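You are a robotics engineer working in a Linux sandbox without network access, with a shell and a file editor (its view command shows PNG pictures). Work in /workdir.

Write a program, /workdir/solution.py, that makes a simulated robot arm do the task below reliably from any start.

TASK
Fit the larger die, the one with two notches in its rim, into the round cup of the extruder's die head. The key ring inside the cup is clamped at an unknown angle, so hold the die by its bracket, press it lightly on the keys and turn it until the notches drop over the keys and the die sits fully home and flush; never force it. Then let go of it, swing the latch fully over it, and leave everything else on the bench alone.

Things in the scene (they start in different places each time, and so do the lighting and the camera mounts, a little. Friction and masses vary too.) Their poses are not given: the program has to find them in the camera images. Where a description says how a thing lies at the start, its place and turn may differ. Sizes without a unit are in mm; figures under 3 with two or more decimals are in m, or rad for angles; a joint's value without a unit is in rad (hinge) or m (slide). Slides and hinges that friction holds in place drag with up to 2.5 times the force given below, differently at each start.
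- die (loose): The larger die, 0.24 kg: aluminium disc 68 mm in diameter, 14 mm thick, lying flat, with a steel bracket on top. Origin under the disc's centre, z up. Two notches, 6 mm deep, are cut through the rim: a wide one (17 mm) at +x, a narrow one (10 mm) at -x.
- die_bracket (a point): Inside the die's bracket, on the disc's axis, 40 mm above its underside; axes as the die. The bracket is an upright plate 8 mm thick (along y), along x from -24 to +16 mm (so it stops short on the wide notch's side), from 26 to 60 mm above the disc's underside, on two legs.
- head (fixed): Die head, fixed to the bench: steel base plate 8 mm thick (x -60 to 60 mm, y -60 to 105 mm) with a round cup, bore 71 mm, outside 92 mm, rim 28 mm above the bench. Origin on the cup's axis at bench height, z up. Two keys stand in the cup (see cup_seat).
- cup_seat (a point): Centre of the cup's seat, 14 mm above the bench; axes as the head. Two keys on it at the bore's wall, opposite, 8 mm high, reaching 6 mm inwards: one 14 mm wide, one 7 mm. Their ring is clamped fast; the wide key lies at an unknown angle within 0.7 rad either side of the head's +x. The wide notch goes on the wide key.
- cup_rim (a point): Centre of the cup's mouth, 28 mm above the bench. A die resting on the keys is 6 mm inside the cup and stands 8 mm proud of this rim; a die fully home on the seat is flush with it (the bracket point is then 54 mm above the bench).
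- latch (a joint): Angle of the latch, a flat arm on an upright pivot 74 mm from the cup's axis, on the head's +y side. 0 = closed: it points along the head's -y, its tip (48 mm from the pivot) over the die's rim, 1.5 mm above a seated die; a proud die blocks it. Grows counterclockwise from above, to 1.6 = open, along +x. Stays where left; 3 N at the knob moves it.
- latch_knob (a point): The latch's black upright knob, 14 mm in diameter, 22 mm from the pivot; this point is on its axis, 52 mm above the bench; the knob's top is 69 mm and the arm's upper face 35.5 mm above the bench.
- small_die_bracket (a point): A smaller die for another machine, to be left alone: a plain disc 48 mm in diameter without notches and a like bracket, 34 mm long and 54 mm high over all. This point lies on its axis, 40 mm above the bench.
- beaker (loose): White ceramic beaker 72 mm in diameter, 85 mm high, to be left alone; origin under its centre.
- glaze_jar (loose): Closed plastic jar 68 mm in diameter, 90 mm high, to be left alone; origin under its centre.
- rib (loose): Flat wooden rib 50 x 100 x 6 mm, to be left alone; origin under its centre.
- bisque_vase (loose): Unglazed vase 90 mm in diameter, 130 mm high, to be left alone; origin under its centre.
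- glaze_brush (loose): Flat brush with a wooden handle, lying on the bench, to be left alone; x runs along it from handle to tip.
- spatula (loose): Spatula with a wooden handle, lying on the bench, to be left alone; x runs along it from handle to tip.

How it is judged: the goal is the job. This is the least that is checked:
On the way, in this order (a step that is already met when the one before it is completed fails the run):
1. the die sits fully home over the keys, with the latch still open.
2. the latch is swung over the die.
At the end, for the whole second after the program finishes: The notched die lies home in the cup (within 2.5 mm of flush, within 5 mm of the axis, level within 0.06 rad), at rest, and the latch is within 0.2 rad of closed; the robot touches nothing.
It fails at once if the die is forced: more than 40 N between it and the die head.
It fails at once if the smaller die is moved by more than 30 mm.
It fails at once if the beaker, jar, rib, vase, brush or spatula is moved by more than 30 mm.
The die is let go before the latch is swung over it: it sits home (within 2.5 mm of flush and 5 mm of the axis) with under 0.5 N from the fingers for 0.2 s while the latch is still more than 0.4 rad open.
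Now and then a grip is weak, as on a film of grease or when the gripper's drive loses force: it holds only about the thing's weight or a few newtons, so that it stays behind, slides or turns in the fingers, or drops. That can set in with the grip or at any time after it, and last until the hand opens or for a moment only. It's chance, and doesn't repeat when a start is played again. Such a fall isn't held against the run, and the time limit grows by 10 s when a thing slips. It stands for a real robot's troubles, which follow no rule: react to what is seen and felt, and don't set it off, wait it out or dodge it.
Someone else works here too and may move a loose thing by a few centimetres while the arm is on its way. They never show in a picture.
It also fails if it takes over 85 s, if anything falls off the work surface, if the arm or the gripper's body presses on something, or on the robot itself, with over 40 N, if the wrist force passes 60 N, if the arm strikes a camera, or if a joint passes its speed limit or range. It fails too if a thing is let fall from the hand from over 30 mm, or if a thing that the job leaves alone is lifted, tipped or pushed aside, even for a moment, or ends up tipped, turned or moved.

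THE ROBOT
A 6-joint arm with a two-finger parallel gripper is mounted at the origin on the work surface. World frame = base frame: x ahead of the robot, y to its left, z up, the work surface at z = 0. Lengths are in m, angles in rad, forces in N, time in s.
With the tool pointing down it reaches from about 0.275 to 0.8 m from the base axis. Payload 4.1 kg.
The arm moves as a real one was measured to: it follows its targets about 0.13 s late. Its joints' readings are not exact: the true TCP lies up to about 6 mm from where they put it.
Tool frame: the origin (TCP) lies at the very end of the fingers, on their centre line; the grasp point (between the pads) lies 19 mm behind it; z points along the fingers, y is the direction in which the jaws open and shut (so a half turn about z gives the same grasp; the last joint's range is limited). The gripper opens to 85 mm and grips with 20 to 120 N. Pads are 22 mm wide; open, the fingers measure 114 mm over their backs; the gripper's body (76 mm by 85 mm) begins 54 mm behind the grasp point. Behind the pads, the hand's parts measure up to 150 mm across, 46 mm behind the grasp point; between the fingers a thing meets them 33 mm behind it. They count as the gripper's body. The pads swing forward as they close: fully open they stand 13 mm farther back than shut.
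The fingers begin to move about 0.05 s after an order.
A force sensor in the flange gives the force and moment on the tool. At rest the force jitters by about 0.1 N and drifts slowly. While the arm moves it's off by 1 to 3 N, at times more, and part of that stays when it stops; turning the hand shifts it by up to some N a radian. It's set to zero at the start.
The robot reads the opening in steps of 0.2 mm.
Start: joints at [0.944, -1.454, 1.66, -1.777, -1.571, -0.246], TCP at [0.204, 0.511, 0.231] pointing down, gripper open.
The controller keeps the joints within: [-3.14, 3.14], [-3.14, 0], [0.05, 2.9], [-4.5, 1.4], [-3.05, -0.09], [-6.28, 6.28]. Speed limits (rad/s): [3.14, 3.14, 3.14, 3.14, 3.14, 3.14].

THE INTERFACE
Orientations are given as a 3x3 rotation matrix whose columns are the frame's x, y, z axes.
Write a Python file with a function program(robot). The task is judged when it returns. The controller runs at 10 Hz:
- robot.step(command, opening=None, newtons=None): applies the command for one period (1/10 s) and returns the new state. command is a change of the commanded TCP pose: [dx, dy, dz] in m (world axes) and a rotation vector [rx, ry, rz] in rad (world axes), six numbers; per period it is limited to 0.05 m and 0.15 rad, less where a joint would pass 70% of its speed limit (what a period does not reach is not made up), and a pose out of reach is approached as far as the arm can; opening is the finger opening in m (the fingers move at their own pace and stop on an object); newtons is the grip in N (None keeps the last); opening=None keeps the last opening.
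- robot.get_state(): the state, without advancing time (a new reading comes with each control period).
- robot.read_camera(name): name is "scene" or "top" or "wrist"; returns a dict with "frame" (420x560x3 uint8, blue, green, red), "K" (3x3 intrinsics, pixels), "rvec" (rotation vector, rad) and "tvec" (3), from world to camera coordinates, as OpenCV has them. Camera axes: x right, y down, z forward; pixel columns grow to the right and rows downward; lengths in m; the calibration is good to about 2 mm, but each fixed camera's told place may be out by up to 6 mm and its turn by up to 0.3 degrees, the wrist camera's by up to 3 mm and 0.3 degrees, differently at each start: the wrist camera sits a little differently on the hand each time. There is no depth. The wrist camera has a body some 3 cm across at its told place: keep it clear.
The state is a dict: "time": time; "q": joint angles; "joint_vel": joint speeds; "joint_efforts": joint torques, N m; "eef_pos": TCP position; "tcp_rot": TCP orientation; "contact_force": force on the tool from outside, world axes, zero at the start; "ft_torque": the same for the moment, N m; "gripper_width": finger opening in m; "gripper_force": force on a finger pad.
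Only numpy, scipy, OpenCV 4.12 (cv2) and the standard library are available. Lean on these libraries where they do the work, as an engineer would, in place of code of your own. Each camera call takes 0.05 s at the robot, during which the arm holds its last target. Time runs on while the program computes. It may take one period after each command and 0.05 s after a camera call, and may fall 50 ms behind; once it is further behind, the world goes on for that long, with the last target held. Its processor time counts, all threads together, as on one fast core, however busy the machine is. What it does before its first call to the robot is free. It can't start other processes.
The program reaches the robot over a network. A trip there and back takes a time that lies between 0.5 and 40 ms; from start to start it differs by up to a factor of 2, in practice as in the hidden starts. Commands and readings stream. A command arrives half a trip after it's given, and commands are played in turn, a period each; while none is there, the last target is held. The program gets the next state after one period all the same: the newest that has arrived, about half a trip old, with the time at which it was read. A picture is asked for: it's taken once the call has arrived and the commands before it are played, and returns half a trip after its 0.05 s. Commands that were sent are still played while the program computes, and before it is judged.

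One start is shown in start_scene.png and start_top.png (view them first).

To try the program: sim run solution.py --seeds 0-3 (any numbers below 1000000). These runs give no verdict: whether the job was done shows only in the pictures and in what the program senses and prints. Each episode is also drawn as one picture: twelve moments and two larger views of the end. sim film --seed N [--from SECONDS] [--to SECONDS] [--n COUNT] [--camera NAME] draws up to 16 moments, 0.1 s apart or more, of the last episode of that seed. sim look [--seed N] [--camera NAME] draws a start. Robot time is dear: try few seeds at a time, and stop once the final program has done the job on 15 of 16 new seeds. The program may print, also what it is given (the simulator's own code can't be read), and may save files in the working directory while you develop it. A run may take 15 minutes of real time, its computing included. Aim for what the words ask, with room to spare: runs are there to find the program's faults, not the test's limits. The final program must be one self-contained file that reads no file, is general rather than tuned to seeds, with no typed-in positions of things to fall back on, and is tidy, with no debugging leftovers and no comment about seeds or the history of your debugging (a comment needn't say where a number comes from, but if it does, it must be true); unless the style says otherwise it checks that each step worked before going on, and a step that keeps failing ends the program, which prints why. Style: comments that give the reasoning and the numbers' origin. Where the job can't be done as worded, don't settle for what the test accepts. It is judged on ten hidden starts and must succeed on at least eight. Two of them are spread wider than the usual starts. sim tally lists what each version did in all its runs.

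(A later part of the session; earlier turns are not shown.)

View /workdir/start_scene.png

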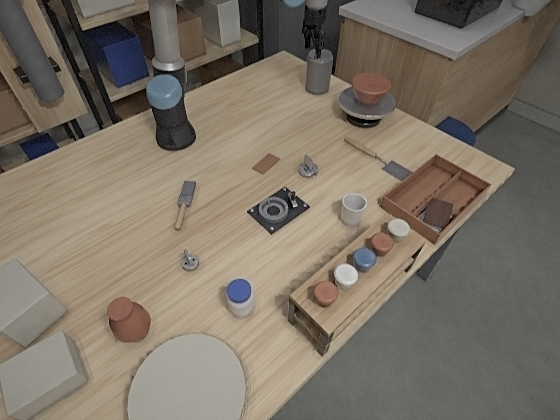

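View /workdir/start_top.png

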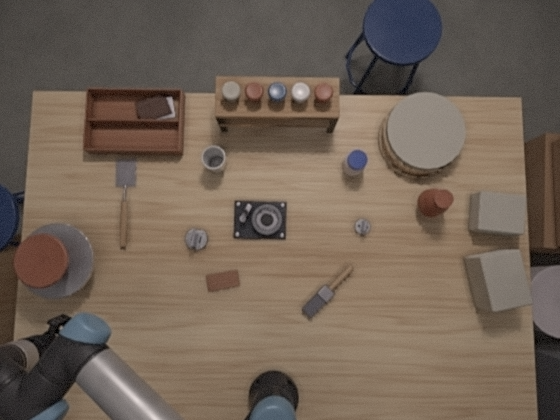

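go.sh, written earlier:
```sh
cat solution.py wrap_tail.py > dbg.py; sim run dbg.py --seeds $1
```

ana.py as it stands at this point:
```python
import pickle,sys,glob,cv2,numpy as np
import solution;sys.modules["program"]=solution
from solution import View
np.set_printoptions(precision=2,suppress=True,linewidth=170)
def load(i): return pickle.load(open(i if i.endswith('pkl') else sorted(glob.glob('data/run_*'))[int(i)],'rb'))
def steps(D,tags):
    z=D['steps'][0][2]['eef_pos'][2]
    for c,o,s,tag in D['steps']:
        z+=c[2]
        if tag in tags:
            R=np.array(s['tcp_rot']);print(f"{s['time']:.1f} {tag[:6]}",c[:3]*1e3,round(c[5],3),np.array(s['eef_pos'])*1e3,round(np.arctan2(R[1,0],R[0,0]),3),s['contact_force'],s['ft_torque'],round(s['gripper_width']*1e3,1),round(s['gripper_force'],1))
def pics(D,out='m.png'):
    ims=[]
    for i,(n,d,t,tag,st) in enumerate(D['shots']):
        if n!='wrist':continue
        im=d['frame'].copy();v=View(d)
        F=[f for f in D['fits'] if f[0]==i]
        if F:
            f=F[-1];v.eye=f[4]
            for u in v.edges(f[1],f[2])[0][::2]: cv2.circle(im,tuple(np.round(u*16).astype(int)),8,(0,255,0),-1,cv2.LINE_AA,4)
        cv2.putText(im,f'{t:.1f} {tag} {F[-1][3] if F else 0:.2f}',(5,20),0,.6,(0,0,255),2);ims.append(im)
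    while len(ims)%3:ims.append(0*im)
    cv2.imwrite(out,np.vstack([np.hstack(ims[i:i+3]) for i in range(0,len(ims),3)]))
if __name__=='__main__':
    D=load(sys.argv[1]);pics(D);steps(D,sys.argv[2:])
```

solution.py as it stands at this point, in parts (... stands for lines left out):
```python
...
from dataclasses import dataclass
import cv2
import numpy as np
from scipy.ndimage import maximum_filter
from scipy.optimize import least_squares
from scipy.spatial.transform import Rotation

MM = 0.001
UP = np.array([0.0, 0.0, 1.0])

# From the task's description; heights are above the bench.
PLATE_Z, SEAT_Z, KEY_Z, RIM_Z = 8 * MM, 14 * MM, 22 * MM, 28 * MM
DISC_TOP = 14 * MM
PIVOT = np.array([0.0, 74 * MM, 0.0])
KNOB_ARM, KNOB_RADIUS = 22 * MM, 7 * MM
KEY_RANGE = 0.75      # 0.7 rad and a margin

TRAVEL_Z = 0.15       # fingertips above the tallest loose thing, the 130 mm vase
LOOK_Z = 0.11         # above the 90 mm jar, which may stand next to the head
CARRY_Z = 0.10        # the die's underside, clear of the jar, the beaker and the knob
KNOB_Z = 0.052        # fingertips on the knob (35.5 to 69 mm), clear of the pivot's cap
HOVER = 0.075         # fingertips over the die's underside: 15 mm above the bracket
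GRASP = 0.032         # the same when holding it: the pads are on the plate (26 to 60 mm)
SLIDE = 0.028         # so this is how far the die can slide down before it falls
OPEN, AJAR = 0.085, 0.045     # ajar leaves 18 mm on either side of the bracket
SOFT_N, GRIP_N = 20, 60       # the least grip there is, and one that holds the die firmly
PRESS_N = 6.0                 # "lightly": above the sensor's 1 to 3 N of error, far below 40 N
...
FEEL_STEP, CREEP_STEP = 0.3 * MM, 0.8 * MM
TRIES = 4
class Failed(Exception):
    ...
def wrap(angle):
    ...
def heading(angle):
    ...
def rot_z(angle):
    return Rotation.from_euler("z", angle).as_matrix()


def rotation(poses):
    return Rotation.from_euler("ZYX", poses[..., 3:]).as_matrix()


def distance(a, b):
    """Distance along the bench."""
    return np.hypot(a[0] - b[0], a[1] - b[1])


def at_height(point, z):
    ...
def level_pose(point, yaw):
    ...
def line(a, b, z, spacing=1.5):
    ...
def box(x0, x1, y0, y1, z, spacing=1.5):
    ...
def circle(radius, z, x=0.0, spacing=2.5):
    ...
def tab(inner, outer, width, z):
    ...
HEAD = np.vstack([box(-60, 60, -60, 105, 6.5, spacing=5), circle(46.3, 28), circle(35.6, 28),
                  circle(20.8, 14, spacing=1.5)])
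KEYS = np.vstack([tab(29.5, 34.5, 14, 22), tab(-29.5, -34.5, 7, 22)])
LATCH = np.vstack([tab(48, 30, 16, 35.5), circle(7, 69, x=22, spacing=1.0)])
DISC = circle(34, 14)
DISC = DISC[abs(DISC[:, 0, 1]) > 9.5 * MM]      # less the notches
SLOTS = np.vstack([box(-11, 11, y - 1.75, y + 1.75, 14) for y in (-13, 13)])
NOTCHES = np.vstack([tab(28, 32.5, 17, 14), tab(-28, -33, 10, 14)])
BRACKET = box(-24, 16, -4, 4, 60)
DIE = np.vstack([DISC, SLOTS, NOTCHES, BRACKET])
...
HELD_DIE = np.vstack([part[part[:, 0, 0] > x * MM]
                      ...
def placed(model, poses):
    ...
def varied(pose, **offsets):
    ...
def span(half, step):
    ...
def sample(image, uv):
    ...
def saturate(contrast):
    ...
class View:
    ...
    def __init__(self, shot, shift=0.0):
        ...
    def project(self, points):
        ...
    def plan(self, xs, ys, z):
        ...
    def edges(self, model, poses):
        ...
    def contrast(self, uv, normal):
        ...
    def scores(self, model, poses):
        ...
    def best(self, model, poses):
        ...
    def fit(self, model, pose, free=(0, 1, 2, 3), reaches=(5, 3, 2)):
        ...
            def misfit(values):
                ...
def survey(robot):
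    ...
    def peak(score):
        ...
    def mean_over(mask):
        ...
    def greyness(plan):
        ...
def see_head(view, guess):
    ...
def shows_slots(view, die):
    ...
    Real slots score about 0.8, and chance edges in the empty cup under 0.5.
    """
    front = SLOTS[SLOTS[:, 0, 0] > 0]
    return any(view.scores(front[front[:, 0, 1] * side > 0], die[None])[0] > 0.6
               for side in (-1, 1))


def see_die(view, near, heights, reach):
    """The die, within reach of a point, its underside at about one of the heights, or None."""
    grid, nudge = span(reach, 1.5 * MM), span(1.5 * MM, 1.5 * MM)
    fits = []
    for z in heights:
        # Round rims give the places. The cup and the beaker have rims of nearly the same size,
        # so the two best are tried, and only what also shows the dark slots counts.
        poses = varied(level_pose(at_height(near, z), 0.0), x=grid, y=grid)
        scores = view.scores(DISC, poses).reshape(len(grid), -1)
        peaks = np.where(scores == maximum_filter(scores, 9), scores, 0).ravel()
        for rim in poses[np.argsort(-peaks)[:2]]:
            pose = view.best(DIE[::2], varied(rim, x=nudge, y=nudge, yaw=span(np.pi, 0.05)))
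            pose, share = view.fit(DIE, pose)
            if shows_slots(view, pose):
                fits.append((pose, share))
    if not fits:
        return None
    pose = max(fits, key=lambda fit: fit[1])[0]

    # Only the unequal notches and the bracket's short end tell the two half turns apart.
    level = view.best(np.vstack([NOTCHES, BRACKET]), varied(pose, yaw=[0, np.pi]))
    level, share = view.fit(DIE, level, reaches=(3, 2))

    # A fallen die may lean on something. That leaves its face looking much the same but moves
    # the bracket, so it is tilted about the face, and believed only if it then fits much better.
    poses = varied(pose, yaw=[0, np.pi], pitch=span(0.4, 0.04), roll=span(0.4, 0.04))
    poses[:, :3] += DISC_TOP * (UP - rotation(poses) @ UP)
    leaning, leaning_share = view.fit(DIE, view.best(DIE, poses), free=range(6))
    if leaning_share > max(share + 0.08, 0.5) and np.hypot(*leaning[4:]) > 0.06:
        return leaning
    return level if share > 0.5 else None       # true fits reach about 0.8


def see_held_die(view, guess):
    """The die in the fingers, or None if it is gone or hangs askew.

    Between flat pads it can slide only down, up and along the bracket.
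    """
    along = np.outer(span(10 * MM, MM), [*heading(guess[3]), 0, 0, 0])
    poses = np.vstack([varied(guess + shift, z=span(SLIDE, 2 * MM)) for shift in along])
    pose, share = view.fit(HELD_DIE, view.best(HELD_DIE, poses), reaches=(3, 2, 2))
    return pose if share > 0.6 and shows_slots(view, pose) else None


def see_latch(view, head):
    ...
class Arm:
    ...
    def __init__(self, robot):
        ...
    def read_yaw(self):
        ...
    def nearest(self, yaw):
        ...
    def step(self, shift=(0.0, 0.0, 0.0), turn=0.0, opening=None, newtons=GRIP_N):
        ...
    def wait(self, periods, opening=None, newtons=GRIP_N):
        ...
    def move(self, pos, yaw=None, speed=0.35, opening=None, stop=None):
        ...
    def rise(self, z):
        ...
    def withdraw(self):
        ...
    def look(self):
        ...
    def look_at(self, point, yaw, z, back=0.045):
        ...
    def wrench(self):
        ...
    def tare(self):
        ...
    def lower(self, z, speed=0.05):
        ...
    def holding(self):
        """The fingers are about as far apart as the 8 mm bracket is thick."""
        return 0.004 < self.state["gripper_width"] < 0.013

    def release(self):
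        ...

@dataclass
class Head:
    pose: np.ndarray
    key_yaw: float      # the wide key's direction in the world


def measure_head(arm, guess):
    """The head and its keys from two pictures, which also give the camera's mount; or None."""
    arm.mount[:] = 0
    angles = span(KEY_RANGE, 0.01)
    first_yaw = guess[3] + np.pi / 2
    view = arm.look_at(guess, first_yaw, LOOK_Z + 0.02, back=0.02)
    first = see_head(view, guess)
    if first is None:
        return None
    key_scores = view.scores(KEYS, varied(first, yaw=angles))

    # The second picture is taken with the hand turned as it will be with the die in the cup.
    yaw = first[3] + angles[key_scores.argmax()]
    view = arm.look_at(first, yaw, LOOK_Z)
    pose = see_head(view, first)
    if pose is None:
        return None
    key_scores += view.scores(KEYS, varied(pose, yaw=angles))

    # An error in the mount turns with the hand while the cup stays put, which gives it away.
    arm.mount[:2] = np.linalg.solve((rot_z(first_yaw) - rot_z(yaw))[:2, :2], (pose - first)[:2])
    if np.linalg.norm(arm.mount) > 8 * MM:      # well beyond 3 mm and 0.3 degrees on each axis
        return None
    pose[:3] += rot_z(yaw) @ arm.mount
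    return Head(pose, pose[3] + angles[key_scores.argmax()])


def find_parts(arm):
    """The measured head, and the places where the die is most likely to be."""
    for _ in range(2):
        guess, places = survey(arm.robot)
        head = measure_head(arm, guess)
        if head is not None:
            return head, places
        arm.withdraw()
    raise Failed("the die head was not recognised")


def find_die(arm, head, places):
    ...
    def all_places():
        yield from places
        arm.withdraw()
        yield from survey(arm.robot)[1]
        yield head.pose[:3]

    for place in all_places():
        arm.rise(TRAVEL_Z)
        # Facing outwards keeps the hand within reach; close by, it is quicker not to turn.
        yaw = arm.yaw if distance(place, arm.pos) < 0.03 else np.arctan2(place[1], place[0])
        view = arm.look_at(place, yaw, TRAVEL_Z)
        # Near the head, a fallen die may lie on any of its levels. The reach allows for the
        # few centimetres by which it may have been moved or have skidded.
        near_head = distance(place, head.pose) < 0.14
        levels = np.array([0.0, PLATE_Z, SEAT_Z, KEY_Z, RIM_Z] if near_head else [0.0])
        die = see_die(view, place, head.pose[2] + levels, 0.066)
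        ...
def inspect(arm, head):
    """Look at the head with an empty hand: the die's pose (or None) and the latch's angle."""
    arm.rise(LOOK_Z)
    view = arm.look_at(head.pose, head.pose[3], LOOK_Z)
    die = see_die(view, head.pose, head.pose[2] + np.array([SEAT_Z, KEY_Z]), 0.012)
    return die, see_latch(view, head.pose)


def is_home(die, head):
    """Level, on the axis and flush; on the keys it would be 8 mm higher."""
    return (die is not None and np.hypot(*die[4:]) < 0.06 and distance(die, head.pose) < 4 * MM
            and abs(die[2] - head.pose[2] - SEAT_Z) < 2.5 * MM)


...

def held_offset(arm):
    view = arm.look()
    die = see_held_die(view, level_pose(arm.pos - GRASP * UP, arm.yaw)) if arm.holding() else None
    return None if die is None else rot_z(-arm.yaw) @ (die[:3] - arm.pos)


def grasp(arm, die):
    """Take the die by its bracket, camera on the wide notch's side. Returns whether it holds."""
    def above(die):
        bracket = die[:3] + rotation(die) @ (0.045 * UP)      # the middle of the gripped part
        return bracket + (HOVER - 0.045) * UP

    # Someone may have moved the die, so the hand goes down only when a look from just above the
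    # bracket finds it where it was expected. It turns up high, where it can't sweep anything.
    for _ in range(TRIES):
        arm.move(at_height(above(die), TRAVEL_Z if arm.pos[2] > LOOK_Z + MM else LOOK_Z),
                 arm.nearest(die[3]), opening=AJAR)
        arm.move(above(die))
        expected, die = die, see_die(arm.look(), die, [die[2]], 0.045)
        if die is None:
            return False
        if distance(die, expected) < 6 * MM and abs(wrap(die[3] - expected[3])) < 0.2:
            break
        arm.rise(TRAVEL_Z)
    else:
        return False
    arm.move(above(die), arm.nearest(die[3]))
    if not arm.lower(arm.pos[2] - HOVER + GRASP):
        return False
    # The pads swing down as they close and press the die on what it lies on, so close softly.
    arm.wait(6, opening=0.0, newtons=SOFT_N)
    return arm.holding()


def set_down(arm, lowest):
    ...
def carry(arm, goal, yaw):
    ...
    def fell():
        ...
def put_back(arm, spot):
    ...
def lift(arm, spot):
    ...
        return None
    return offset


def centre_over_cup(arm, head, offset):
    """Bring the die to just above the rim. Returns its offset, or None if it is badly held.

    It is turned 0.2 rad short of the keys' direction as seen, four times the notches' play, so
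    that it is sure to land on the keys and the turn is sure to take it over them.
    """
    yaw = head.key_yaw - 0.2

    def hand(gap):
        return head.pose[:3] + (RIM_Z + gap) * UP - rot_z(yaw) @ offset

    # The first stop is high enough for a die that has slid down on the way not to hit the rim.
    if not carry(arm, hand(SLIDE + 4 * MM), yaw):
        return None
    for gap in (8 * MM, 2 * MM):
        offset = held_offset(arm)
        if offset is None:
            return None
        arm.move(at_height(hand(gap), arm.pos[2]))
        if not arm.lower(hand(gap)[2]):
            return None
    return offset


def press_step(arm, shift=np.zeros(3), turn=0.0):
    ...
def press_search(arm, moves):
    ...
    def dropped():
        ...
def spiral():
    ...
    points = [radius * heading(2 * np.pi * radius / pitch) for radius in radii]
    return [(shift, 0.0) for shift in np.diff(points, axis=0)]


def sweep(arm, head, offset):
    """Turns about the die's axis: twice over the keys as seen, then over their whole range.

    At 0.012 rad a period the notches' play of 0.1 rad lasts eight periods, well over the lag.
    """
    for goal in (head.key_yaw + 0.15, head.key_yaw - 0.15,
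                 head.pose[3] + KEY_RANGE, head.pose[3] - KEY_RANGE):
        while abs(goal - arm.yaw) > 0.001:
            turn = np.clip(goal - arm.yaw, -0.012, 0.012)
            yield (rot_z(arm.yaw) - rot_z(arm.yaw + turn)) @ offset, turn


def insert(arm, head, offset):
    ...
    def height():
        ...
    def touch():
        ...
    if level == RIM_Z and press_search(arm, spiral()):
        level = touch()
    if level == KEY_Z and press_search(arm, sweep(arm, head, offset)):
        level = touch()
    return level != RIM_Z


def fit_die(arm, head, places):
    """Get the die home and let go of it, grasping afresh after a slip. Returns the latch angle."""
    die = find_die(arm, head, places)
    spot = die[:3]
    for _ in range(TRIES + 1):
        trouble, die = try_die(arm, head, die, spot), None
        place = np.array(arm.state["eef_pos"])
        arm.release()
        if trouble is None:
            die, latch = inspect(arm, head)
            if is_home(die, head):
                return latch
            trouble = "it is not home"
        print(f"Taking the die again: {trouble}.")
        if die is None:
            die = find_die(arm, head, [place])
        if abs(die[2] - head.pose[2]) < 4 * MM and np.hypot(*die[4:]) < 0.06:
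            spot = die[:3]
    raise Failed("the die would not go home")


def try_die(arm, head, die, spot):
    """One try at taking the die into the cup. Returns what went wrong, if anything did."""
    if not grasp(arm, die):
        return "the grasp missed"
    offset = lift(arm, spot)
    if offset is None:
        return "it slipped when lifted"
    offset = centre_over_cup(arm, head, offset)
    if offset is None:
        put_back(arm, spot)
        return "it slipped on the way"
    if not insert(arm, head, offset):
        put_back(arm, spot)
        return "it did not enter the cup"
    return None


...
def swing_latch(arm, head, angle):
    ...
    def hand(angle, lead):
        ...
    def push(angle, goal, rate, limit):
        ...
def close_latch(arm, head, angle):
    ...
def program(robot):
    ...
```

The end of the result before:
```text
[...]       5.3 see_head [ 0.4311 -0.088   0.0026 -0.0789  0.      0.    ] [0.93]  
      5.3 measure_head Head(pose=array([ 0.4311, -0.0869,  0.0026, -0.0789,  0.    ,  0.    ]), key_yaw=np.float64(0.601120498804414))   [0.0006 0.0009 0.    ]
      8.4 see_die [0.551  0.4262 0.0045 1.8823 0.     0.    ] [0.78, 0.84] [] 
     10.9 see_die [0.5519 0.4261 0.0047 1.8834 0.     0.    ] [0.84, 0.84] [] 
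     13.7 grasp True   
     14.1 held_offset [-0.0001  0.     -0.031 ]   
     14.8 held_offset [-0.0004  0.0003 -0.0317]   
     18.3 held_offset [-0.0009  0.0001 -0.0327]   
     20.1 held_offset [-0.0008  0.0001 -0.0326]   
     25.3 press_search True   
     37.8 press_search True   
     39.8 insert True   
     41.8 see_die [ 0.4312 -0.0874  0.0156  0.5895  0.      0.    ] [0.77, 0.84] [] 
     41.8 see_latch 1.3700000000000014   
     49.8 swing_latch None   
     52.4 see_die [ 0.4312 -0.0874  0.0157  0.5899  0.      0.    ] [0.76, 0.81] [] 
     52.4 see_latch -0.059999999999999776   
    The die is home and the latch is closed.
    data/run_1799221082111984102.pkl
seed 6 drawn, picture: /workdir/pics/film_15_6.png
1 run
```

```bash
cd /workdir; python3 - <<'E'
s=open('solution.py').read()
def rep(a,b):
    global s
    assert s.count(a)==1,a
    s=s.replace(a,b)
rep('''def see_die(view, near, heights, reach):
    """The die, within reach of a point, its underside at about one of the heights, or None."""
''','''def see_die(view, head, near, heights, reach):
    """The die, within reach of a point, its underside at about one of the heights, or None."""
''')
rep('''    # the bracket, so it is tilted about the face, and believed only if it then fits much better.
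''','''    # the bracket, so the model is tilted about the face. The tilt is believed if it fits much
    # better, unless it sinks the low edge into the bench or the seat while level fits well too.
''')
rep('''    if leaning_share > max(share + 0.08, 0.5) and np.hypot(*leaning[4:]) > 0.06:
        return leaning
    return level if share > 0.5 else None       # true fits reach about 0.8
''','''    floor = head[2] + (SEAT_Z if distance(leaning, head) < 10 * MM else 0.0)
    sunk = leaning[2] - DISC_RADIUS * tilt(leaning) < floor - 2 * MM
    if (tilt(leaning) > LEVEL and leaning_share > max(share + 0.08, 0.5)
            and not (sunk and share > 0.6)):
        return leaning
    return level if share > 0.5 else None       # true fits reach about 0.8
''')
rep("DISC_TOP = 14 * MM\n","DISC_RADIUS, DISC_TOP = 34 * MM, 14 * MM\nLEVEL = 0.06          # rad of tilt that still count as level\n")
rep('''def distance(a, b):''','''def tilt(pose):
    return np.hypot(pose[4], pose[5])


def distance(a, b):''')
rep("np.hypot(*die[4:]) < 0.06 and distance","tilt(die) < LEVEL and distance")
rep("np.hypot(*die[4:]) < 0.06:","tilt(die) < LEVEL:")
rep("see_die(view, place, head.pose[2] + levels","see_die(view, head.pose, place, head.pose[2] + levels")
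rep("see_die(view, head.pose, head.pose[2] + np","see_die(view, head.pose, head.pose, head.pose[2] + np")
rep("see_die(arm.look(), die, [die[2]]","see_die(arm.look(), head.pose, die, [die[2]]")
rep("def grasp(arm, die):","def grasp(arm, head, die):")
rep("if not grasp(arm, die):","if not grasp(arm, head, die):")
rep('''        arm.move(at_height(above(die), TRAVEL_Z if arm.pos[2] > LOOK_Z + MM else LOOK_Z),
                 arm.nearest(die[3]), opening=AJAR)
''','''        arm.rise(above(die)[2])
        arm.move(at_height(above(die), arm.pos[2]), arm.nearest(die[3]), opening=AJAR)
''')
rep('''    Between flat pads it can slide only down, up and along the bracket.
''','''    Between flat pads it can only pitch and slide: down, up and along the bracket. A pitch of
    0.1 rad is borne, as it takes up only a third of the bore's play.
''')
rep('''    return pose if share > 0.6 and shows_slots(view, pose) else None
''','''    pitched = view.fit(HELD_DIE, pose, free=range(5), reaches=(3, 2))[0]
    return pose if share > 0.6 and shows_slots(view, pose) and tilt(pitched) < 0.1 else None
''')
rep('''        """The fingers are about as far apart as the 8 mm bracket is thick."""
        return 0.004 < self.state["gripper_width"] < 0.013
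''','''        """Something keeps the closed fingers apart, by half the 8 mm bracket at least."""
        return self.state["gripper_width"] > 4 * MM
''')
rep('''newtons=SOFT_N)
    return arm.holding()''','''newtons=SOFT_N)
    return arm.holding() and arm.state["gripper_width"] < 13 * MM''')
rep('''It is turned 0.2 rad short of the keys' direction as seen, four times the notches' play, so
    that it is sure to land on the keys and the turn is sure to take it over them.''','''It is turned 0.2 rad short of the keys' direction as seen, well outside the notches' play of
    0.05 rad either way, so that it lands on the keys and the turn then takes it over them.''')
rep("At 0.012 rad a period the notches' play of 0.1 rad lasts eight periods, well over the lag.","At 0.012 rad a period the notches are over the keys for eight periods, well over the lag.")
# try_die before its caller
i=s.index("def fit_die");j=s.index("def try_die");k=s.index("# -----",j)
s=s[:i]+s[j:k]+s[i:j]+s[k:]
open('solution.py','w').write(s)
E
cat > t3.py <<'E'
from solution import *
import solution as S,ana,glob
np.set_printoptions(precision=3,suppress=True,linewidth=150)
for k in range(len(glob.glob('data/run_*'))):
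    D=ana.load(str(k));L=[]
    for i,m,p,q,eye in D['fits']:
        if len(m)==len(HELD_DIE):
            v=View(D['shots'][i][1]);v.eye=eye;L.append((round(float(q),2),round(float(v.fit(HELD_DIE,p,range(5),(3,2))[0][4]),3),shows_slots(v,p)))
    print(k,L)
D=ana.load('6');H=[c[2] for c in D['calls'] if c[0]=='measure_head'][0]
i,m,p,q,eye=[f for f in D['fits'] if f[0]==4][-1];v=View(D['shots'][4][1]);v.eye=eye;print(see_die(v,H.pose,p,[H.pose[2]],.066))
D=ana.load('0')
def ray(d,uv):
    v=View(d);r=np.linalg.solve(v.matrix,[*uv,1]);return v.eye,r/np.linalg.norm(r)
def blue(d,box):
    im=d['frame'].astype(int);m=(im[...,0]-im[...,2]>30);z=np.zeros_like(m);z[box]=1;y,x=np.nonzero(m&z);return x.mean(),y.mean()
a=ray(D['shots'][0][1],blue(D['shots'][0][1],np.s_[70:110,260:300]));b=ray(D['shots'][1][1],blue(D['shots'][1][1],np.s_[230:290,340:400]))
t=np.linalg.lstsq(np.stack([a[1],-b[1]],1),b[0]-a[0],rcond=None)[0];print('shelf jar lid',a[0]+t[0]*a[1])
E
python3 t3.py; awk 'length>100' solution.py
```

```text
0 [(0.91, -0.02, True), (0.9, -0.009, True), (0.86, -0.006, True)]
1 [(0.9, -0.035, True), (0.91, -0.044, True), (0.86, -0.089, True), (0.79, -0.109, True)]
2 [(0.76, -0.111, True), (0.83, -0.096, True), (0.9, -0.044, True), (0.88, -0.073, True)]
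3 [(0.82, -0.054, True), (0.9, -0.067, True), (0.78, -0.081, True), (0.83, -0.08, True), (0.85, -0.049, True), (0.82, -0.084, True)]
4 [(0.8, -0.063, True), (0.75, -0.114, True), (0.9, -0.02, True), (0.87, -0.018, True)]
5 [(0.78, -0.081, True), (0.84, -0.09, True), (0.8, -0.043, True), (0.76, -0.065, True)]
6 [(0.87, -0.084, True), (0.81, -0.095, True), (0.9, -0.07, True), (0.89, -0.074, True), (0.9, -0.06, True), (0.89, -0.065, True)]
7 [(0.89, -0.01, True), (0.87, -0.041, True), (0.74, -0.094, True), (0.48, 0.26, False), (0.87, -0.064, True), (0.88, -0.052, True), (0.84, -0.086, True)]
8 [(0.86, -0.043, True), (0.85, -0.069, True), (0.8, -0.096, True), (0.74, -0.105, True), (0.8, -0.1, True), (0.81, -0.104, True), (0.8, -0.101, True), (0.78, -0.104, True)]
9 [(0.85, -0.077, True), (0.85, -0.085, True), (0.81, -0.07, True), (0.8, -0.1, True)]
[ 0.572 -0.383  0.002  1.32   0.     0.   ]
shelf jar lid [ 0.878 -0.002  0.194]
```

```bash
cd /workdir; python3 - <<'E'
s=open('solution.py').read()
def rep(a,b):
    global s
    assert s.count(a)==1,a
    s=s.replace(a,b)
rep('''    Between flat pads it can only pitch and slide: down, up and along the bracket. A pitch of
    0.1 rad is borne, as it takes up only a third of the bore's play.
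''','''    Between flat pads it can only pitch and slide: down, up and along the bracket. A slight pitch
    doesn't show, and does no harm: 0.1 rad takes up only a third of the bore's play.
''')
rep('''    pitched = view.fit(HELD_DIE, pose, free=range(5), reaches=(3, 2))[0]
''','')
rep(" and tilt(pitched) < 0.1 else"," else")
open('solution.py','w').write(s)
E
sed -n 1,330p solution.py; sim run solution.py --seeds 100-107
```

```text
"""Fit the notched die into the die head and swing the latch over it.

The fixed cameras say roughly where things are. Everything exact is measured with the wrist
camera, by fitting the parts' edges to its pictures. The cup and the die in the fingers are seen
by the same camera at nearly the same place, so the errors of the camera's mount and of the
joints (several mm) all but cancel, as the 1.5 mm of play in the bore demands. The last
millimetres are done by feel.

A pose is [x, y, z, yaw, pitch, roll] in the world. Lengths are in m, except where the edge
models are drawn, which is in mm. The hand always points down; its yaw is that of its x axis,
the side on which the camera sits.
"""
from dataclasses import dataclass

import cv2
import numpy as np
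from scipy.ndimage import maximum_filter
from scipy.optimize import least_squares
from scipy.spatial.transform import Rotation

MM = 0.001
UP = np.array([0.0, 0.0, 1.0])

# From the task's description; heights are above the bench.
PLATE_Z, SEAT_Z, KEY_Z, RIM_Z = 8 * MM, 14 * MM, 22 * MM, 28 * MM
DISC_RADIUS, DISC_TOP = 34 * MM, 14 * MM
LEVEL = 0.06          # rad of tilt that still count as level
PIVOT = np.array([0.0, 74 * MM, 0.0])
KNOB_ARM, KNOB_RADIUS = 22 * MM, 7 * MM
KEY_RANGE = 0.75      # 0.7 rad and a margin

TRAVEL_Z = 0.15       # fingertips above the tallest loose thing, the 130 mm vase
LOOK_Z = 0.11         # above the 90 mm jar, which may stand next to the head
CARRY_Z = 0.10        # the die's underside, clear of the jar, the beaker and the knob
KNOB_Z = 0.052        # fingertips on the knob (35.5 to 69 mm), clear of the pivot's cap
HOVER = 0.075         # fingertips over the die's underside: 15 mm above the bracket
GRASP = 0.032         # the same when holding it: the pads are on the plate (26 to 60 mm)
SLIDE = 0.028         # so this is how far the die can slide down before it falls

OPEN, AJAR = 0.085, 0.045     # ajar leaves 18 mm on either side of the bracket
SOFT_N, GRIP_N = 20, 60       # the least grip there is, and one that holds the die firmly
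PRESS_N = 6.0                 # "lightly": above the sensor's 1 to 3 N of error, far below 40 N
# In contact the force was measured to grow by 10 N per commanded mm, and it is felt about 2.5
# periods after the command. So 0.3 mm a period overshoots by 8 N at most, and 0.8 mm by 20 N.
FEEL_STEP, CREEP_STEP = 0.3 * MM, 0.8 * MM
TRIES = 4


class Failed(Exception):
    """A step cannot be done; the text says why."""


def wrap(angle):
    return (angle + np.pi) % (2 * np.pi) - np.pi


def heading(angle):
    return np.array([np.cos(angle), np.sin(angle), 0.0])


def rot_z(angle):
    return Rotation.from_euler("z", angle).as_matrix()


def rotation(poses):
    return Rotation.from_euler("ZYX", poses[..., 3:]).as_matrix()


def tilt(pose):
    return np.hypot(pose[4], pose[5])


def distance(a, b):
    """Distance along the bench."""
    return np.hypot(a[0] - b[0], a[1] - b[1])


def at_height(point, z):
    return np.array([point[0], point[1], z])


def level_pose(point, yaw):
    return np.array([*point, yaw, 0.0, 0.0])


# ---------------------------------------------------------------------------------------------
# Edge models: arrays of (point, tangent) pairs in the part's own frame.

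def line(a, b, z, spacing=1.5):
    a, b = np.array([*a, z], float), np.array([*b, z], float)
    length = np.linalg.norm(b - a)
    n = max(2, round(length / spacing))
    points = a + np.outer((np.arange(n) + 0.5) / n, b - a)
    return np.stack([points * MM, np.tile((b - a) / length, (n, 1))], 1)


def box(x0, x1, y0, y1, z, spacing=1.5):
    corners = [(x0, y0), (x1, y0), (x1, y1), (x0, y1)]
    return np.vstack([line(corners[i - 1], corners[i], z, spacing) for i in range(4)])


def circle(radius, z, x=0.0, spacing=2.5):
    a = np.linspace(0, 2 * np.pi, round(2 * np.pi * radius / spacing), endpoint=False)
    points = np.stack([x + radius * np.cos(a), radius * np.sin(a), 0 * a + z], 1)
    return np.stack([points * MM, np.stack([-np.sin(a), np.cos(a), 0 * a], 1)], 1)


def tab(inner, outer, width, z):
    """Three sides of a key, notch or arm that runs along x: its end at inner, and its flanks."""
    h = width / 2
    flanks = [line((inner, y), (outer, y), z, 0.7) for y in (-h, h)]
    return np.vstack([line((inner, -h), (inner, h), z, 1.0), *flanks])


# Sizes are the task's, except these, which were measured in wrist pictures: the dark hole in the
# seat, the slots in the die's face, the latch's width, the height at which the plate's outline
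# appears, and the 0.1 to 0.3 mm that the cup's facets add to its radii.
HEAD = np.vstack([box(-60, 60, -60, 105, 6.5, spacing=5), circle(46.3, 28), circle(35.6, 28),
                  circle(20.8, 14, spacing=1.5)])
KEYS = np.vstack([tab(29.5, 34.5, 14, 22), tab(-29.5, -34.5, 7, 22)])
LATCH = np.vstack([tab(48, 30, 16, 35.5), circle(7, 69, x=22, spacing=1.0)])

DISC = circle(34, 14)
DISC = DISC[abs(DISC[:, 0, 1]) > 9.5 * MM]      # less the notches
SLOTS = np.vstack([box(-11, 11, y - 1.75, y + 1.75, 14) for y in (-13, 13)])
NOTCHES = np.vstack([tab(28, 32.5, 17, 14), tab(-28, -33, 10, 14)])
BRACKET = box(-24, 16, -4, 4, 60)
DIE = np.vstack([DISC, SLOTS, NOTCHES, BRACKET])
# The fingers hide the half of the die that is turned away from the camera.
HELD_DIE = np.vstack([part[part[:, 0, 0] > x * MM]
                      for part, x in ((DISC, -10), (SLOTS, 0), (NOTCHES, 0))])


def placed(model, poses):
    """World points and tangents of a model at one pose, or at each of many."""
    turn = np.swapaxes(rotation(poses), -1, -2)
    return model[:, 0] @ turn + poses[..., None, :3], model[:, 1] @ turn


def varied(pose, **offsets):
    """All poses on a grid of offsets about a pose, such as varied(pose, x=[...], yaw=[...])."""
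    axes = [offsets.get(name, [0.0]) for name in ("x", "y", "z", "yaw", "pitch", "roll")]
    return pose + np.stack(np.meshgrid(*axes), -1).reshape(-1, 6)


def span(half, step):
    n = round(half / step)
    return np.arange(-n, n + 1) * step


# ---------------------------------------------------------------------------------------------
# Pictures

def sample(image, uv):
    return cv2.remap(image, uv.astype(np.float32), None, cv2.INTER_LINEAR,
                     borderMode=cv2.BORDER_REPLICATE)


def saturate(contrast):
    """0 to 1, half at 6 % a pixel, so that many faint edges count for more than one glint."""
    return contrast / (contrast + 0.06)


class View:
    """One picture with its camera, whose told place is corrected by shift."""

    def __init__(self, shot, shift=0.0):
        turn = cv2.Rodrigues(np.array(shot["rvec"], float))[0]
        self.eye = -turn.T @ np.ravel(shot["tvec"]) + shift
        self.matrix = np.array(shot["K"]) @ turn
        self.colour = cv2.GaussianBlur(shot["frame"].astype(np.float32), (0, 0), 0.8)
        # Metal and wood can be equally bright, so edges are also sought in red less blue.
        # Slopes are taken relative to the local brightness, which takes the lighting out.
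        blue, green, red = cv2.split(self.colour)
        light = (blue + green + red) / 3
        level = cv2.GaussianBlur(light, (0, 0), 8) + 12
        self.slopes = cv2.merge([cv2.Sobel(channel, -1, dx, 1 - dx, scale=1 / 8) / level
                                 for channel in (light, 1.5 * (red - blue)) for dx in (1, 0)])

    def project(self, points):
        p = (points - self.eye) @ self.matrix.T
        return p[..., :2] / p[..., 2:]

    def plan(self, xs, ys, z):
        """The picture as a map of the plane at height z."""
        x, y = np.meshgrid(xs, ys)
        return sample(self.colour, self.project(np.stack([x, y, 0 * x + z], -1)))

    def edges(self, model, poses):
        """Pixels and unit normals of a model's edges."""
        points, tangents = placed(model, poses)
        uv = self.project(points)
        along = self.project(points + MM * tangents) - uv
        return uv, along[..., ::-1] * [1, -1] / np.linalg.norm(along, axis=-1, keepdims=True)

    def contrast(self, uv, normal):
        s = sample(self.slopes, uv)
        nu, nv = normal[..., 0], normal[..., 1]
        return np.hypot(s[..., 0] * nu + s[..., 1] * nv, s[..., 2] * nu + s[..., 3] * nv)

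    def scores(self, model, poses):
        """How well the picture's edges bear out the model at each pose."""
        return saturate(self.contrast(*self.edges(model, poses))).mean(1)

    def best(self, model, poses):
        return poses[self.scores(model, poses).argmax()]

    def fit(self, model, pose, free=(0, 1, 2, 3), reaches=(5, 3, 2)):
        """Pull the model onto the nearest edges, sought ever fewer pixels to either side.

        Returns the pose and the share of the model that ends within a pixel of an edge.
        """
        pose, free = np.array(pose), list(free)
        for reach in reaches:
            uv, normal = self.edges(model, pose)
            steps = span(reach, 0.25)
            contrast = self.contrast(uv[:, None] + steps[:, None] * normal[:, None],
                                     normal[:, None])
            nearest = (contrast * np.exp(-0.5 * (steps / (1.5 * reach)) ** 2)).argmax(1)
            found = uv + steps[nearest, None] * normal
            weight = saturate(contrast[np.arange(len(uv)), nearest])

            def misfit(values):
                pose[free] = values
                return np.sum((self.project(placed(model, pose)[0]) - found) * normal, 1)

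            result = least_squares(lambda values: weight * misfit(values), pose[free],
                                   loss="cauchy", f_scale=reach / 6, x_scale="jac", max_nfev=8)
            error = misfit(result.x)
        return pose, np.mean((abs(error) < 1.0) & (weight > 0.3))


def survey(robot):
    """Rough pose of the head, and the places most like the die, from the fixed cameras."""
    cell = 3 * MM
    xs, ys = np.arange(0.2, 0.83, cell), np.arange(-0.65, 0.65, cell)      # the arm's reach
    plans = [View(robot.read_camera(name)).plan(xs, ys, DISC_TOP) + 1
             for name in ("top", "scene")]

    def peak(score):
        _, value, _, (i, j) = cv2.minMaxLoc(score)
        return value, np.array([xs[i], ys[j], 0.0])

    def mean_over(mask):
        return mask / mask.sum()

    def greyness(plan):
        """0 for the colour of the bench's wood, 1 for less than 40 % of its warmth."""
        warmth = np.log(plan[..., 2] / plan[..., 0])
        return np.clip((0.8 - warmth / np.median(warmth)) / 0.4, 0, 1)

    # The head is a dark plate on a light bench, with a lighter cup off its centre. Glare can
    # take the darkness away, but leaves the plate grey.
    light = plans[0].mean(2)
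    dark = np.clip((0.75 - light / np.median(light)) / 0.35, 0, 1) + 0.5 * greyness(plans[0])
    u, v = np.meshgrid(span(0.135, cell), span(0.135, cell))
    r = np.hypot(u, v)
    heads = []
    for yaw in np.arange(-np.pi, np.pi, np.pi / 24):
        x, y = u * np.cos(yaw) + v * np.sin(yaw), v * np.cos(yaw) - u * np.sin(yaw)
        outside = np.maximum(abs(x) - 0.06, abs(y - 0.0225) - 0.0825)
        pattern = (mean_over((outside < 0) & (r > 0.048))
                   - 0.7 * mean_over((outside > 0) & (outside < 0.015))
                   - 0.3 * mean_over((r > 0.022) & (r < 0.045)))
        heads.append((*peak(cv2.filter2D(dark, -1, pattern)), yaw))
    _, centre, yaw = max(heads, key=lambda head: head[0])

    # The die is a grey disc with wood all round it. Taller things, such as the beaker, lean
    # different ways in the two cameras and so score less.
    pattern = mean_over(r < 0.033) - mean_over((r > 0.038) & (r < 0.052))
    score = cv2.filter2D(greyness(plans[0]) + greyness(plans[1]), -1, pattern)
    places = []
    for _ in range(3):
        places.append(peak(score)[1])
        score[np.hypot(*np.meshgrid(xs - places[-1][0], ys - places[-1][1])) < 0.06] = -2
    return level_pose(centre, yaw), places


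def see_head(view, guess):
    """The empty head, within 21 mm and 0.15 rad of the guess, or None."""
    grid = span(21 * MM, 1.5 * MM)
    pose = view.best(HEAD[::2], varied(guess, x=grid, y=grid))
    pose = view.best(HEAD, varied(pose, z=span(9 * MM, 3 * MM), yaw=span(0.15, 0.015)))
    pose, share = view.fit(HEAD, pose, reaches=(8, 5, 3, 2))
    return pose if share > 0.6 else None        # true fits reach about 0.9


def shows_slots(view, die):
    """Whether the front half of either slot is there; the bracket may hide the other.

    Real slots score about 0.8, and chance edges in the empty cup under 0.5.
    """
    front = SLOTS[SLOTS[:, 0, 0] > 0]
    return any(view.scores(front[front[:, 0, 1] * side > 0], die[None])[0] > 0.6
               for side in (-1, 1))


def see_die(view, head, near, heights, reach):
    """The die, within reach of a point, its underside at about one of the heights, or None."""
    grid, nudge = span(reach, 1.5 * MM), span(1.5 * MM, 1.5 * MM)
    fits = []
    for z in heights:
        # Round rims give the places. The cup and the beaker have rims of nearly the same size,
        # so the two best are tried, and only what also shows the dark slots counts.
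        poses = varied(level_pose(at_height(near, z), 0.0), x=grid, y=grid)
        scores = view.scores(DISC, poses).reshape(len(grid), -1)
        peaks = np.where(scores == maximum_filter(scores, 9), scores, 0).ravel()
        for rim in poses[np.argsort(-peaks)[:2]]:
            pose = view.best(DIE[::2], varied(rim, x=nudge, y=nudge, yaw=span(np.pi, 0.05)))
            pose, share = view.fit(DIE, pose)
            if shows_slots(view, pose):
                fits.append((pose, share))
    if not fits:
        return None
    pose = max(fits, key=lambda fit: fit[1])[0]

    # Only the unequal notches and the bracket's short end tell the two half turns apart.
    level = view.best(np.vstack([NOTCHES, BRACKET]), varied(pose, yaw=[0, np.pi]))
    level, share = view.fit(DIE, level, reaches=(3, 2))

    # A fallen die may lean on something. That leaves its face looking much the same but moves
    # the bracket, so the model is tilted about the face. The tilt is believed if it fits much
    # better, unless it sinks the low edge into the bench or the seat while level fits well too.
    poses = varied(pose, yaw=[0, np.pi], pitch=span(0.4, 0.04), roll=span(0.4, 0.04))
    poses[:, :3] += DISC_TOP * (UP - rotation(poses) @ UP)
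    leaning, leaning_share = view.fit(DIE, view.best(DIE, poses), free=range(6))
    floor = head[2] + (SEAT_Z if distance(leaning, head) < 10 * MM else 0.0)
    sunk = leaning[2] - DISC_RADIUS * tilt(leaning) < floor - 2 * MM
    if (tilt(leaning) > LEVEL and leaning_share > max(share + 0.08, 0.5)
            and not (sunk and share > 0.6)):
seed 100: ran (39.75 s, 0.76 s of it while the program computed)
  peaks (forces smoothed over 0.04 s; joint_speed as a share of its limit): {'wrist_N': 14.37, 'joint_speed': 0.45}
  printed:
    The die is home and the latch is closed.
seed 101: ran (42.67 s, 0.68 s of it while the program computed)
  peaks (forces smoothed over 0.04 s; joint_speed as a share of its limit): {'wrist_N': 13.32, 'joint_speed': 0.58}
  printed:
    The die is home and the latch is closed.
seed 102: ran (41.43 s, 0.72 s of it while the program computed)
  peaks (forces smoothed over 0.04 s; joint_speed as a share of its limit): {'wrist_N': 13.61, 'joint_speed': 0.45}; upsets: ['die was moved 26 mm at 7.7 s']
  printed:
    The die is home and the latch is closed.
seed 103: ran (44.12 s, 0.72 s of it while the program computed)
  peaks (forces smoothed over 0.04 s; joint_speed as a share of its limit): {'wrist_N': 13.48, 'joint_speed': 0.52}; upsets: ['die was moved 18 mm at 6.6 s']
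  printed:
    The die is home and the latch is closed.
seed 104: ran (38.76 s, 0.75 s of it while the program computed)
  peaks (forces smoothed over 0.04 s; joint_speed as a share of its limit): {'wrist_N': 16.06, 'joint_speed': 0.57}
  printed:
    The die is home and the latch is closed.
seed 105: ran (40.87 s, 0.73 s of it while the program computed)
  peaks (forces smoothed over 0.04 s; joint_speed as a share of its limit): {'wrist_N': 14.0, 'joint_speed': 0.48}; upsets: ['die was moved 29 mm at 7.7 s']
  printed:
    The die is home and the latch is closed.
seed 106: ran (42.02 s, 0.73 s of it while the program computed)
  peaks (forces smoothed over 0.04 s; joint_speed as a share of its limit): {'wrist_N': 16.82, 'joint_speed': 0.5}
  printed:
    The die is home and the latch is closed.
seed 107: ran (38.89 s, 0.78 s of it while the program computed)
  peaks (forces smoothed over 0.04 s; joint_speed as a share of its limit): {'wrist_N': 13.26, 'joint_speed': 0.53}
  printed:
    The die is home and the latch is closed.
seed 100 drawn, picture: /workdir/pics/film_23_100.png
seed 101 drawn, picture: /workdir/pics/film_23_101.png
seed 102 drawn, picture: /workdir/pics/film_23_102.png
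seed 103 drawn, picture: /workdir/pics/film_23_103.png
seed 104 drawn, picture: /workdir/pics/film_23_104.png
seed 105 drawn, picture: /workdir/pics/film_23_105.png
seed 106 drawn, picture: /workdir/pics/film_23_106.png
seed 107 drawn, picture: /workdir/pics/film_23_107.png
8 run
```

```bash
cd /workdir; sim run solution.py --seeds 108-115 | grep -v drawn; python3 -c "
import cv2,numpy as np,glob
im=[]
for s in range(100,116):
    x=cv2.imread(glob.glob(f'pics/film_*_{s}.png')[-1])[675:985,70:490].copy();cv2.putText(x,str(s),(2,300),0,.7,(0,0,255),2);im.append(x)
cv2.imwrite('m.png',np.vstack([np.hstack(im[i*4:i*4+4]) for i in range(4)]))"; sim tally
```

View /workdir/m.png

```text
seed 108: ran (39.22 s, 0.72 s of it while the program computed)
  peaks (forces smoothed over 0.04 s; joint_speed as a share of its limit): {'wrist_N': 13.28, 'joint_speed': 0.45}; upsets: ['die was moved 27 mm at 7.4 s']
  printed:
    The die is home and the latch is closed.
seed 109: ran (37.19 s, 0.78 s of it while the program computed)
  peaks (forces smoothed over 0.04 s; joint_speed as a share of its limit): {'wrist_N': 14.5, 'joint_speed': 0.45}
  printed:
    The die is home and the latch is closed.
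seed 110: ran (41.16 s, 0.74 s of it while the program computed)
  peaks (forces smoothed over 0.04 s; joint_speed as a share of its limit): {'wrist_N': 16.24, 'joint_speed': 0.53}
  printed:
    The die is home and the latch is closed.
seed 111: ran (42.68 s, 0.76 s of it while the program computed)
  peaks (forces smoothed over 0.04 s; joint_speed as a share of its limit): {'wrist_N': 15.24, 'joint_speed': 0.51}
  printed:
    The die is home and the latch is closed.
seed 112: ran (39.83 s, 0.73 s of it while the program computed)
  peaks (forces smoothed over 0.04 s; joint_speed as a share of its limit): {'wrist_N': 15.5, 'joint_speed': 0.45}
  printed:
    The die is home and the latch is closed.
seed 113: ran (41.82 s, 0.78 s of it while the program computed)
  peaks (forces smoothed over 0.04 s; joint_speed as a share of its limit): {'wrist_N': 18.05, 'joint_speed': 0.47}
  printed:
    The die is home and the latch is closed.
seed 114: ran (40.9 s, 0.69 s of it while the program computed)
  peaks (forces smoothed over 0.04 s; joint_speed as a share of its limit): {'wrist_N': 20.16, 'joint_speed': 0.55}
  printed:
    The die is home and the latch is closed.
seed 115: ran (42.49 s, 0.76 s of it while the program computed)
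  peaks (forces smoothed over 0.04 s; joint_speed as a share of its limit): {'wrist_N': 14.86, 'joint_speed': 0.49}
  printed:
    The die is home and the latch is closed.
8 run
version 1, grab.py: 2 runs, on seeds 0-1; peak wrist force 0 N, highest fall 0 mm, largest shift of a thing to be left alone 0 mm
version 2, ex1.py: 3 runs, on seeds 0-2; peak wrist force 1 N, highest fall 0 mm, largest shift of a thing to be left alone 0 mm
version 3, dbg.py: 1 runs, on seeds 0; peak wrist force 21 N, highest fall 0 mm, largest shift of a thing to be left alone 0 mm
version 4, dbg.py: 5 runs, on seeds 2,4,11,20,31; peak wrist force 22 N, highest fall 0 mm, largest shift of a thing to be left alone 0 mm
version 5, dbg.py: 1 runs, on seeds 1; peak wrist force 15 N, highest fall 66 mm, largest shift of a thing to be left alone 0 mm
version 6, dbg.py: 1 runs, on seeds 3; peak wrist force 17 N, highest fall 29 mm, largest shift of a thing to be left alone 0 mm
version 7, dbg.py: 1 runs, on seeds 5; peak wrist force 16 N, highest fall 0 mm, largest shift of a thing to be left alone 0 mm
version 8, dbg.py: 1 runs, on seeds 6; peak wrist force 15 N, highest fall 0 mm, largest shift of a thing to be left alone 0 mm
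version 9, solution.py as it stands: 16 runs, on seeds 100-115; peak wrist force 20 N, highest fall 0 mm, largest shift of a thing to be left alone 0 mm
```

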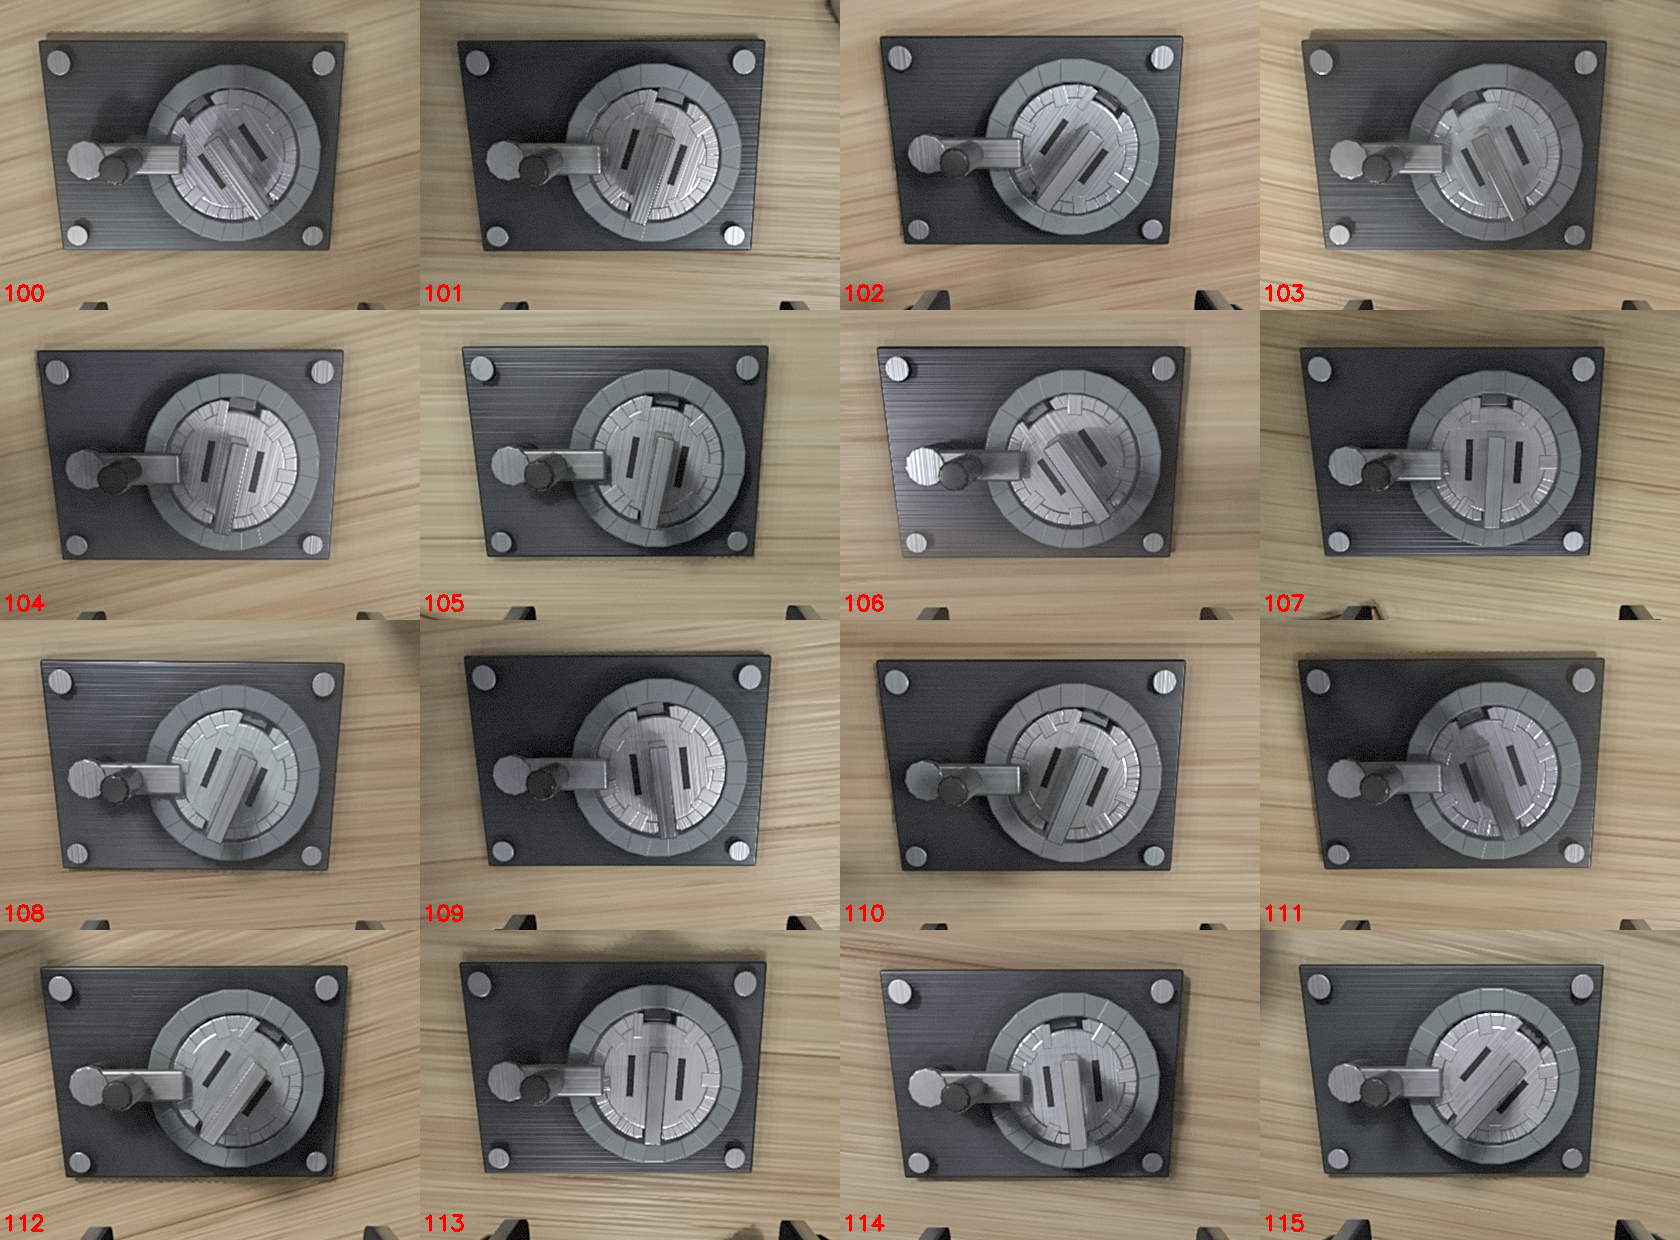

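```bash
cd /workdir; rm -rf data looks __pycache__ ana.py body1.py dbg.py ex1.py go.sh grab.py inj_drop.py lib0.py m.png m2.png pk.py rect.py show.py t.py t2.py t3.py v1.py vis.py wrap_tail.py; ls; sim tally | tail -1
```

```text
pics
solution.py
start_scene.png
start_top.png
version 9, solution.py as it stands: 16 runs, on seeds 100-115; peak wrist force 20 N, highest fall 0 mm, largest shift of a thing to be left alone 0 mm
```

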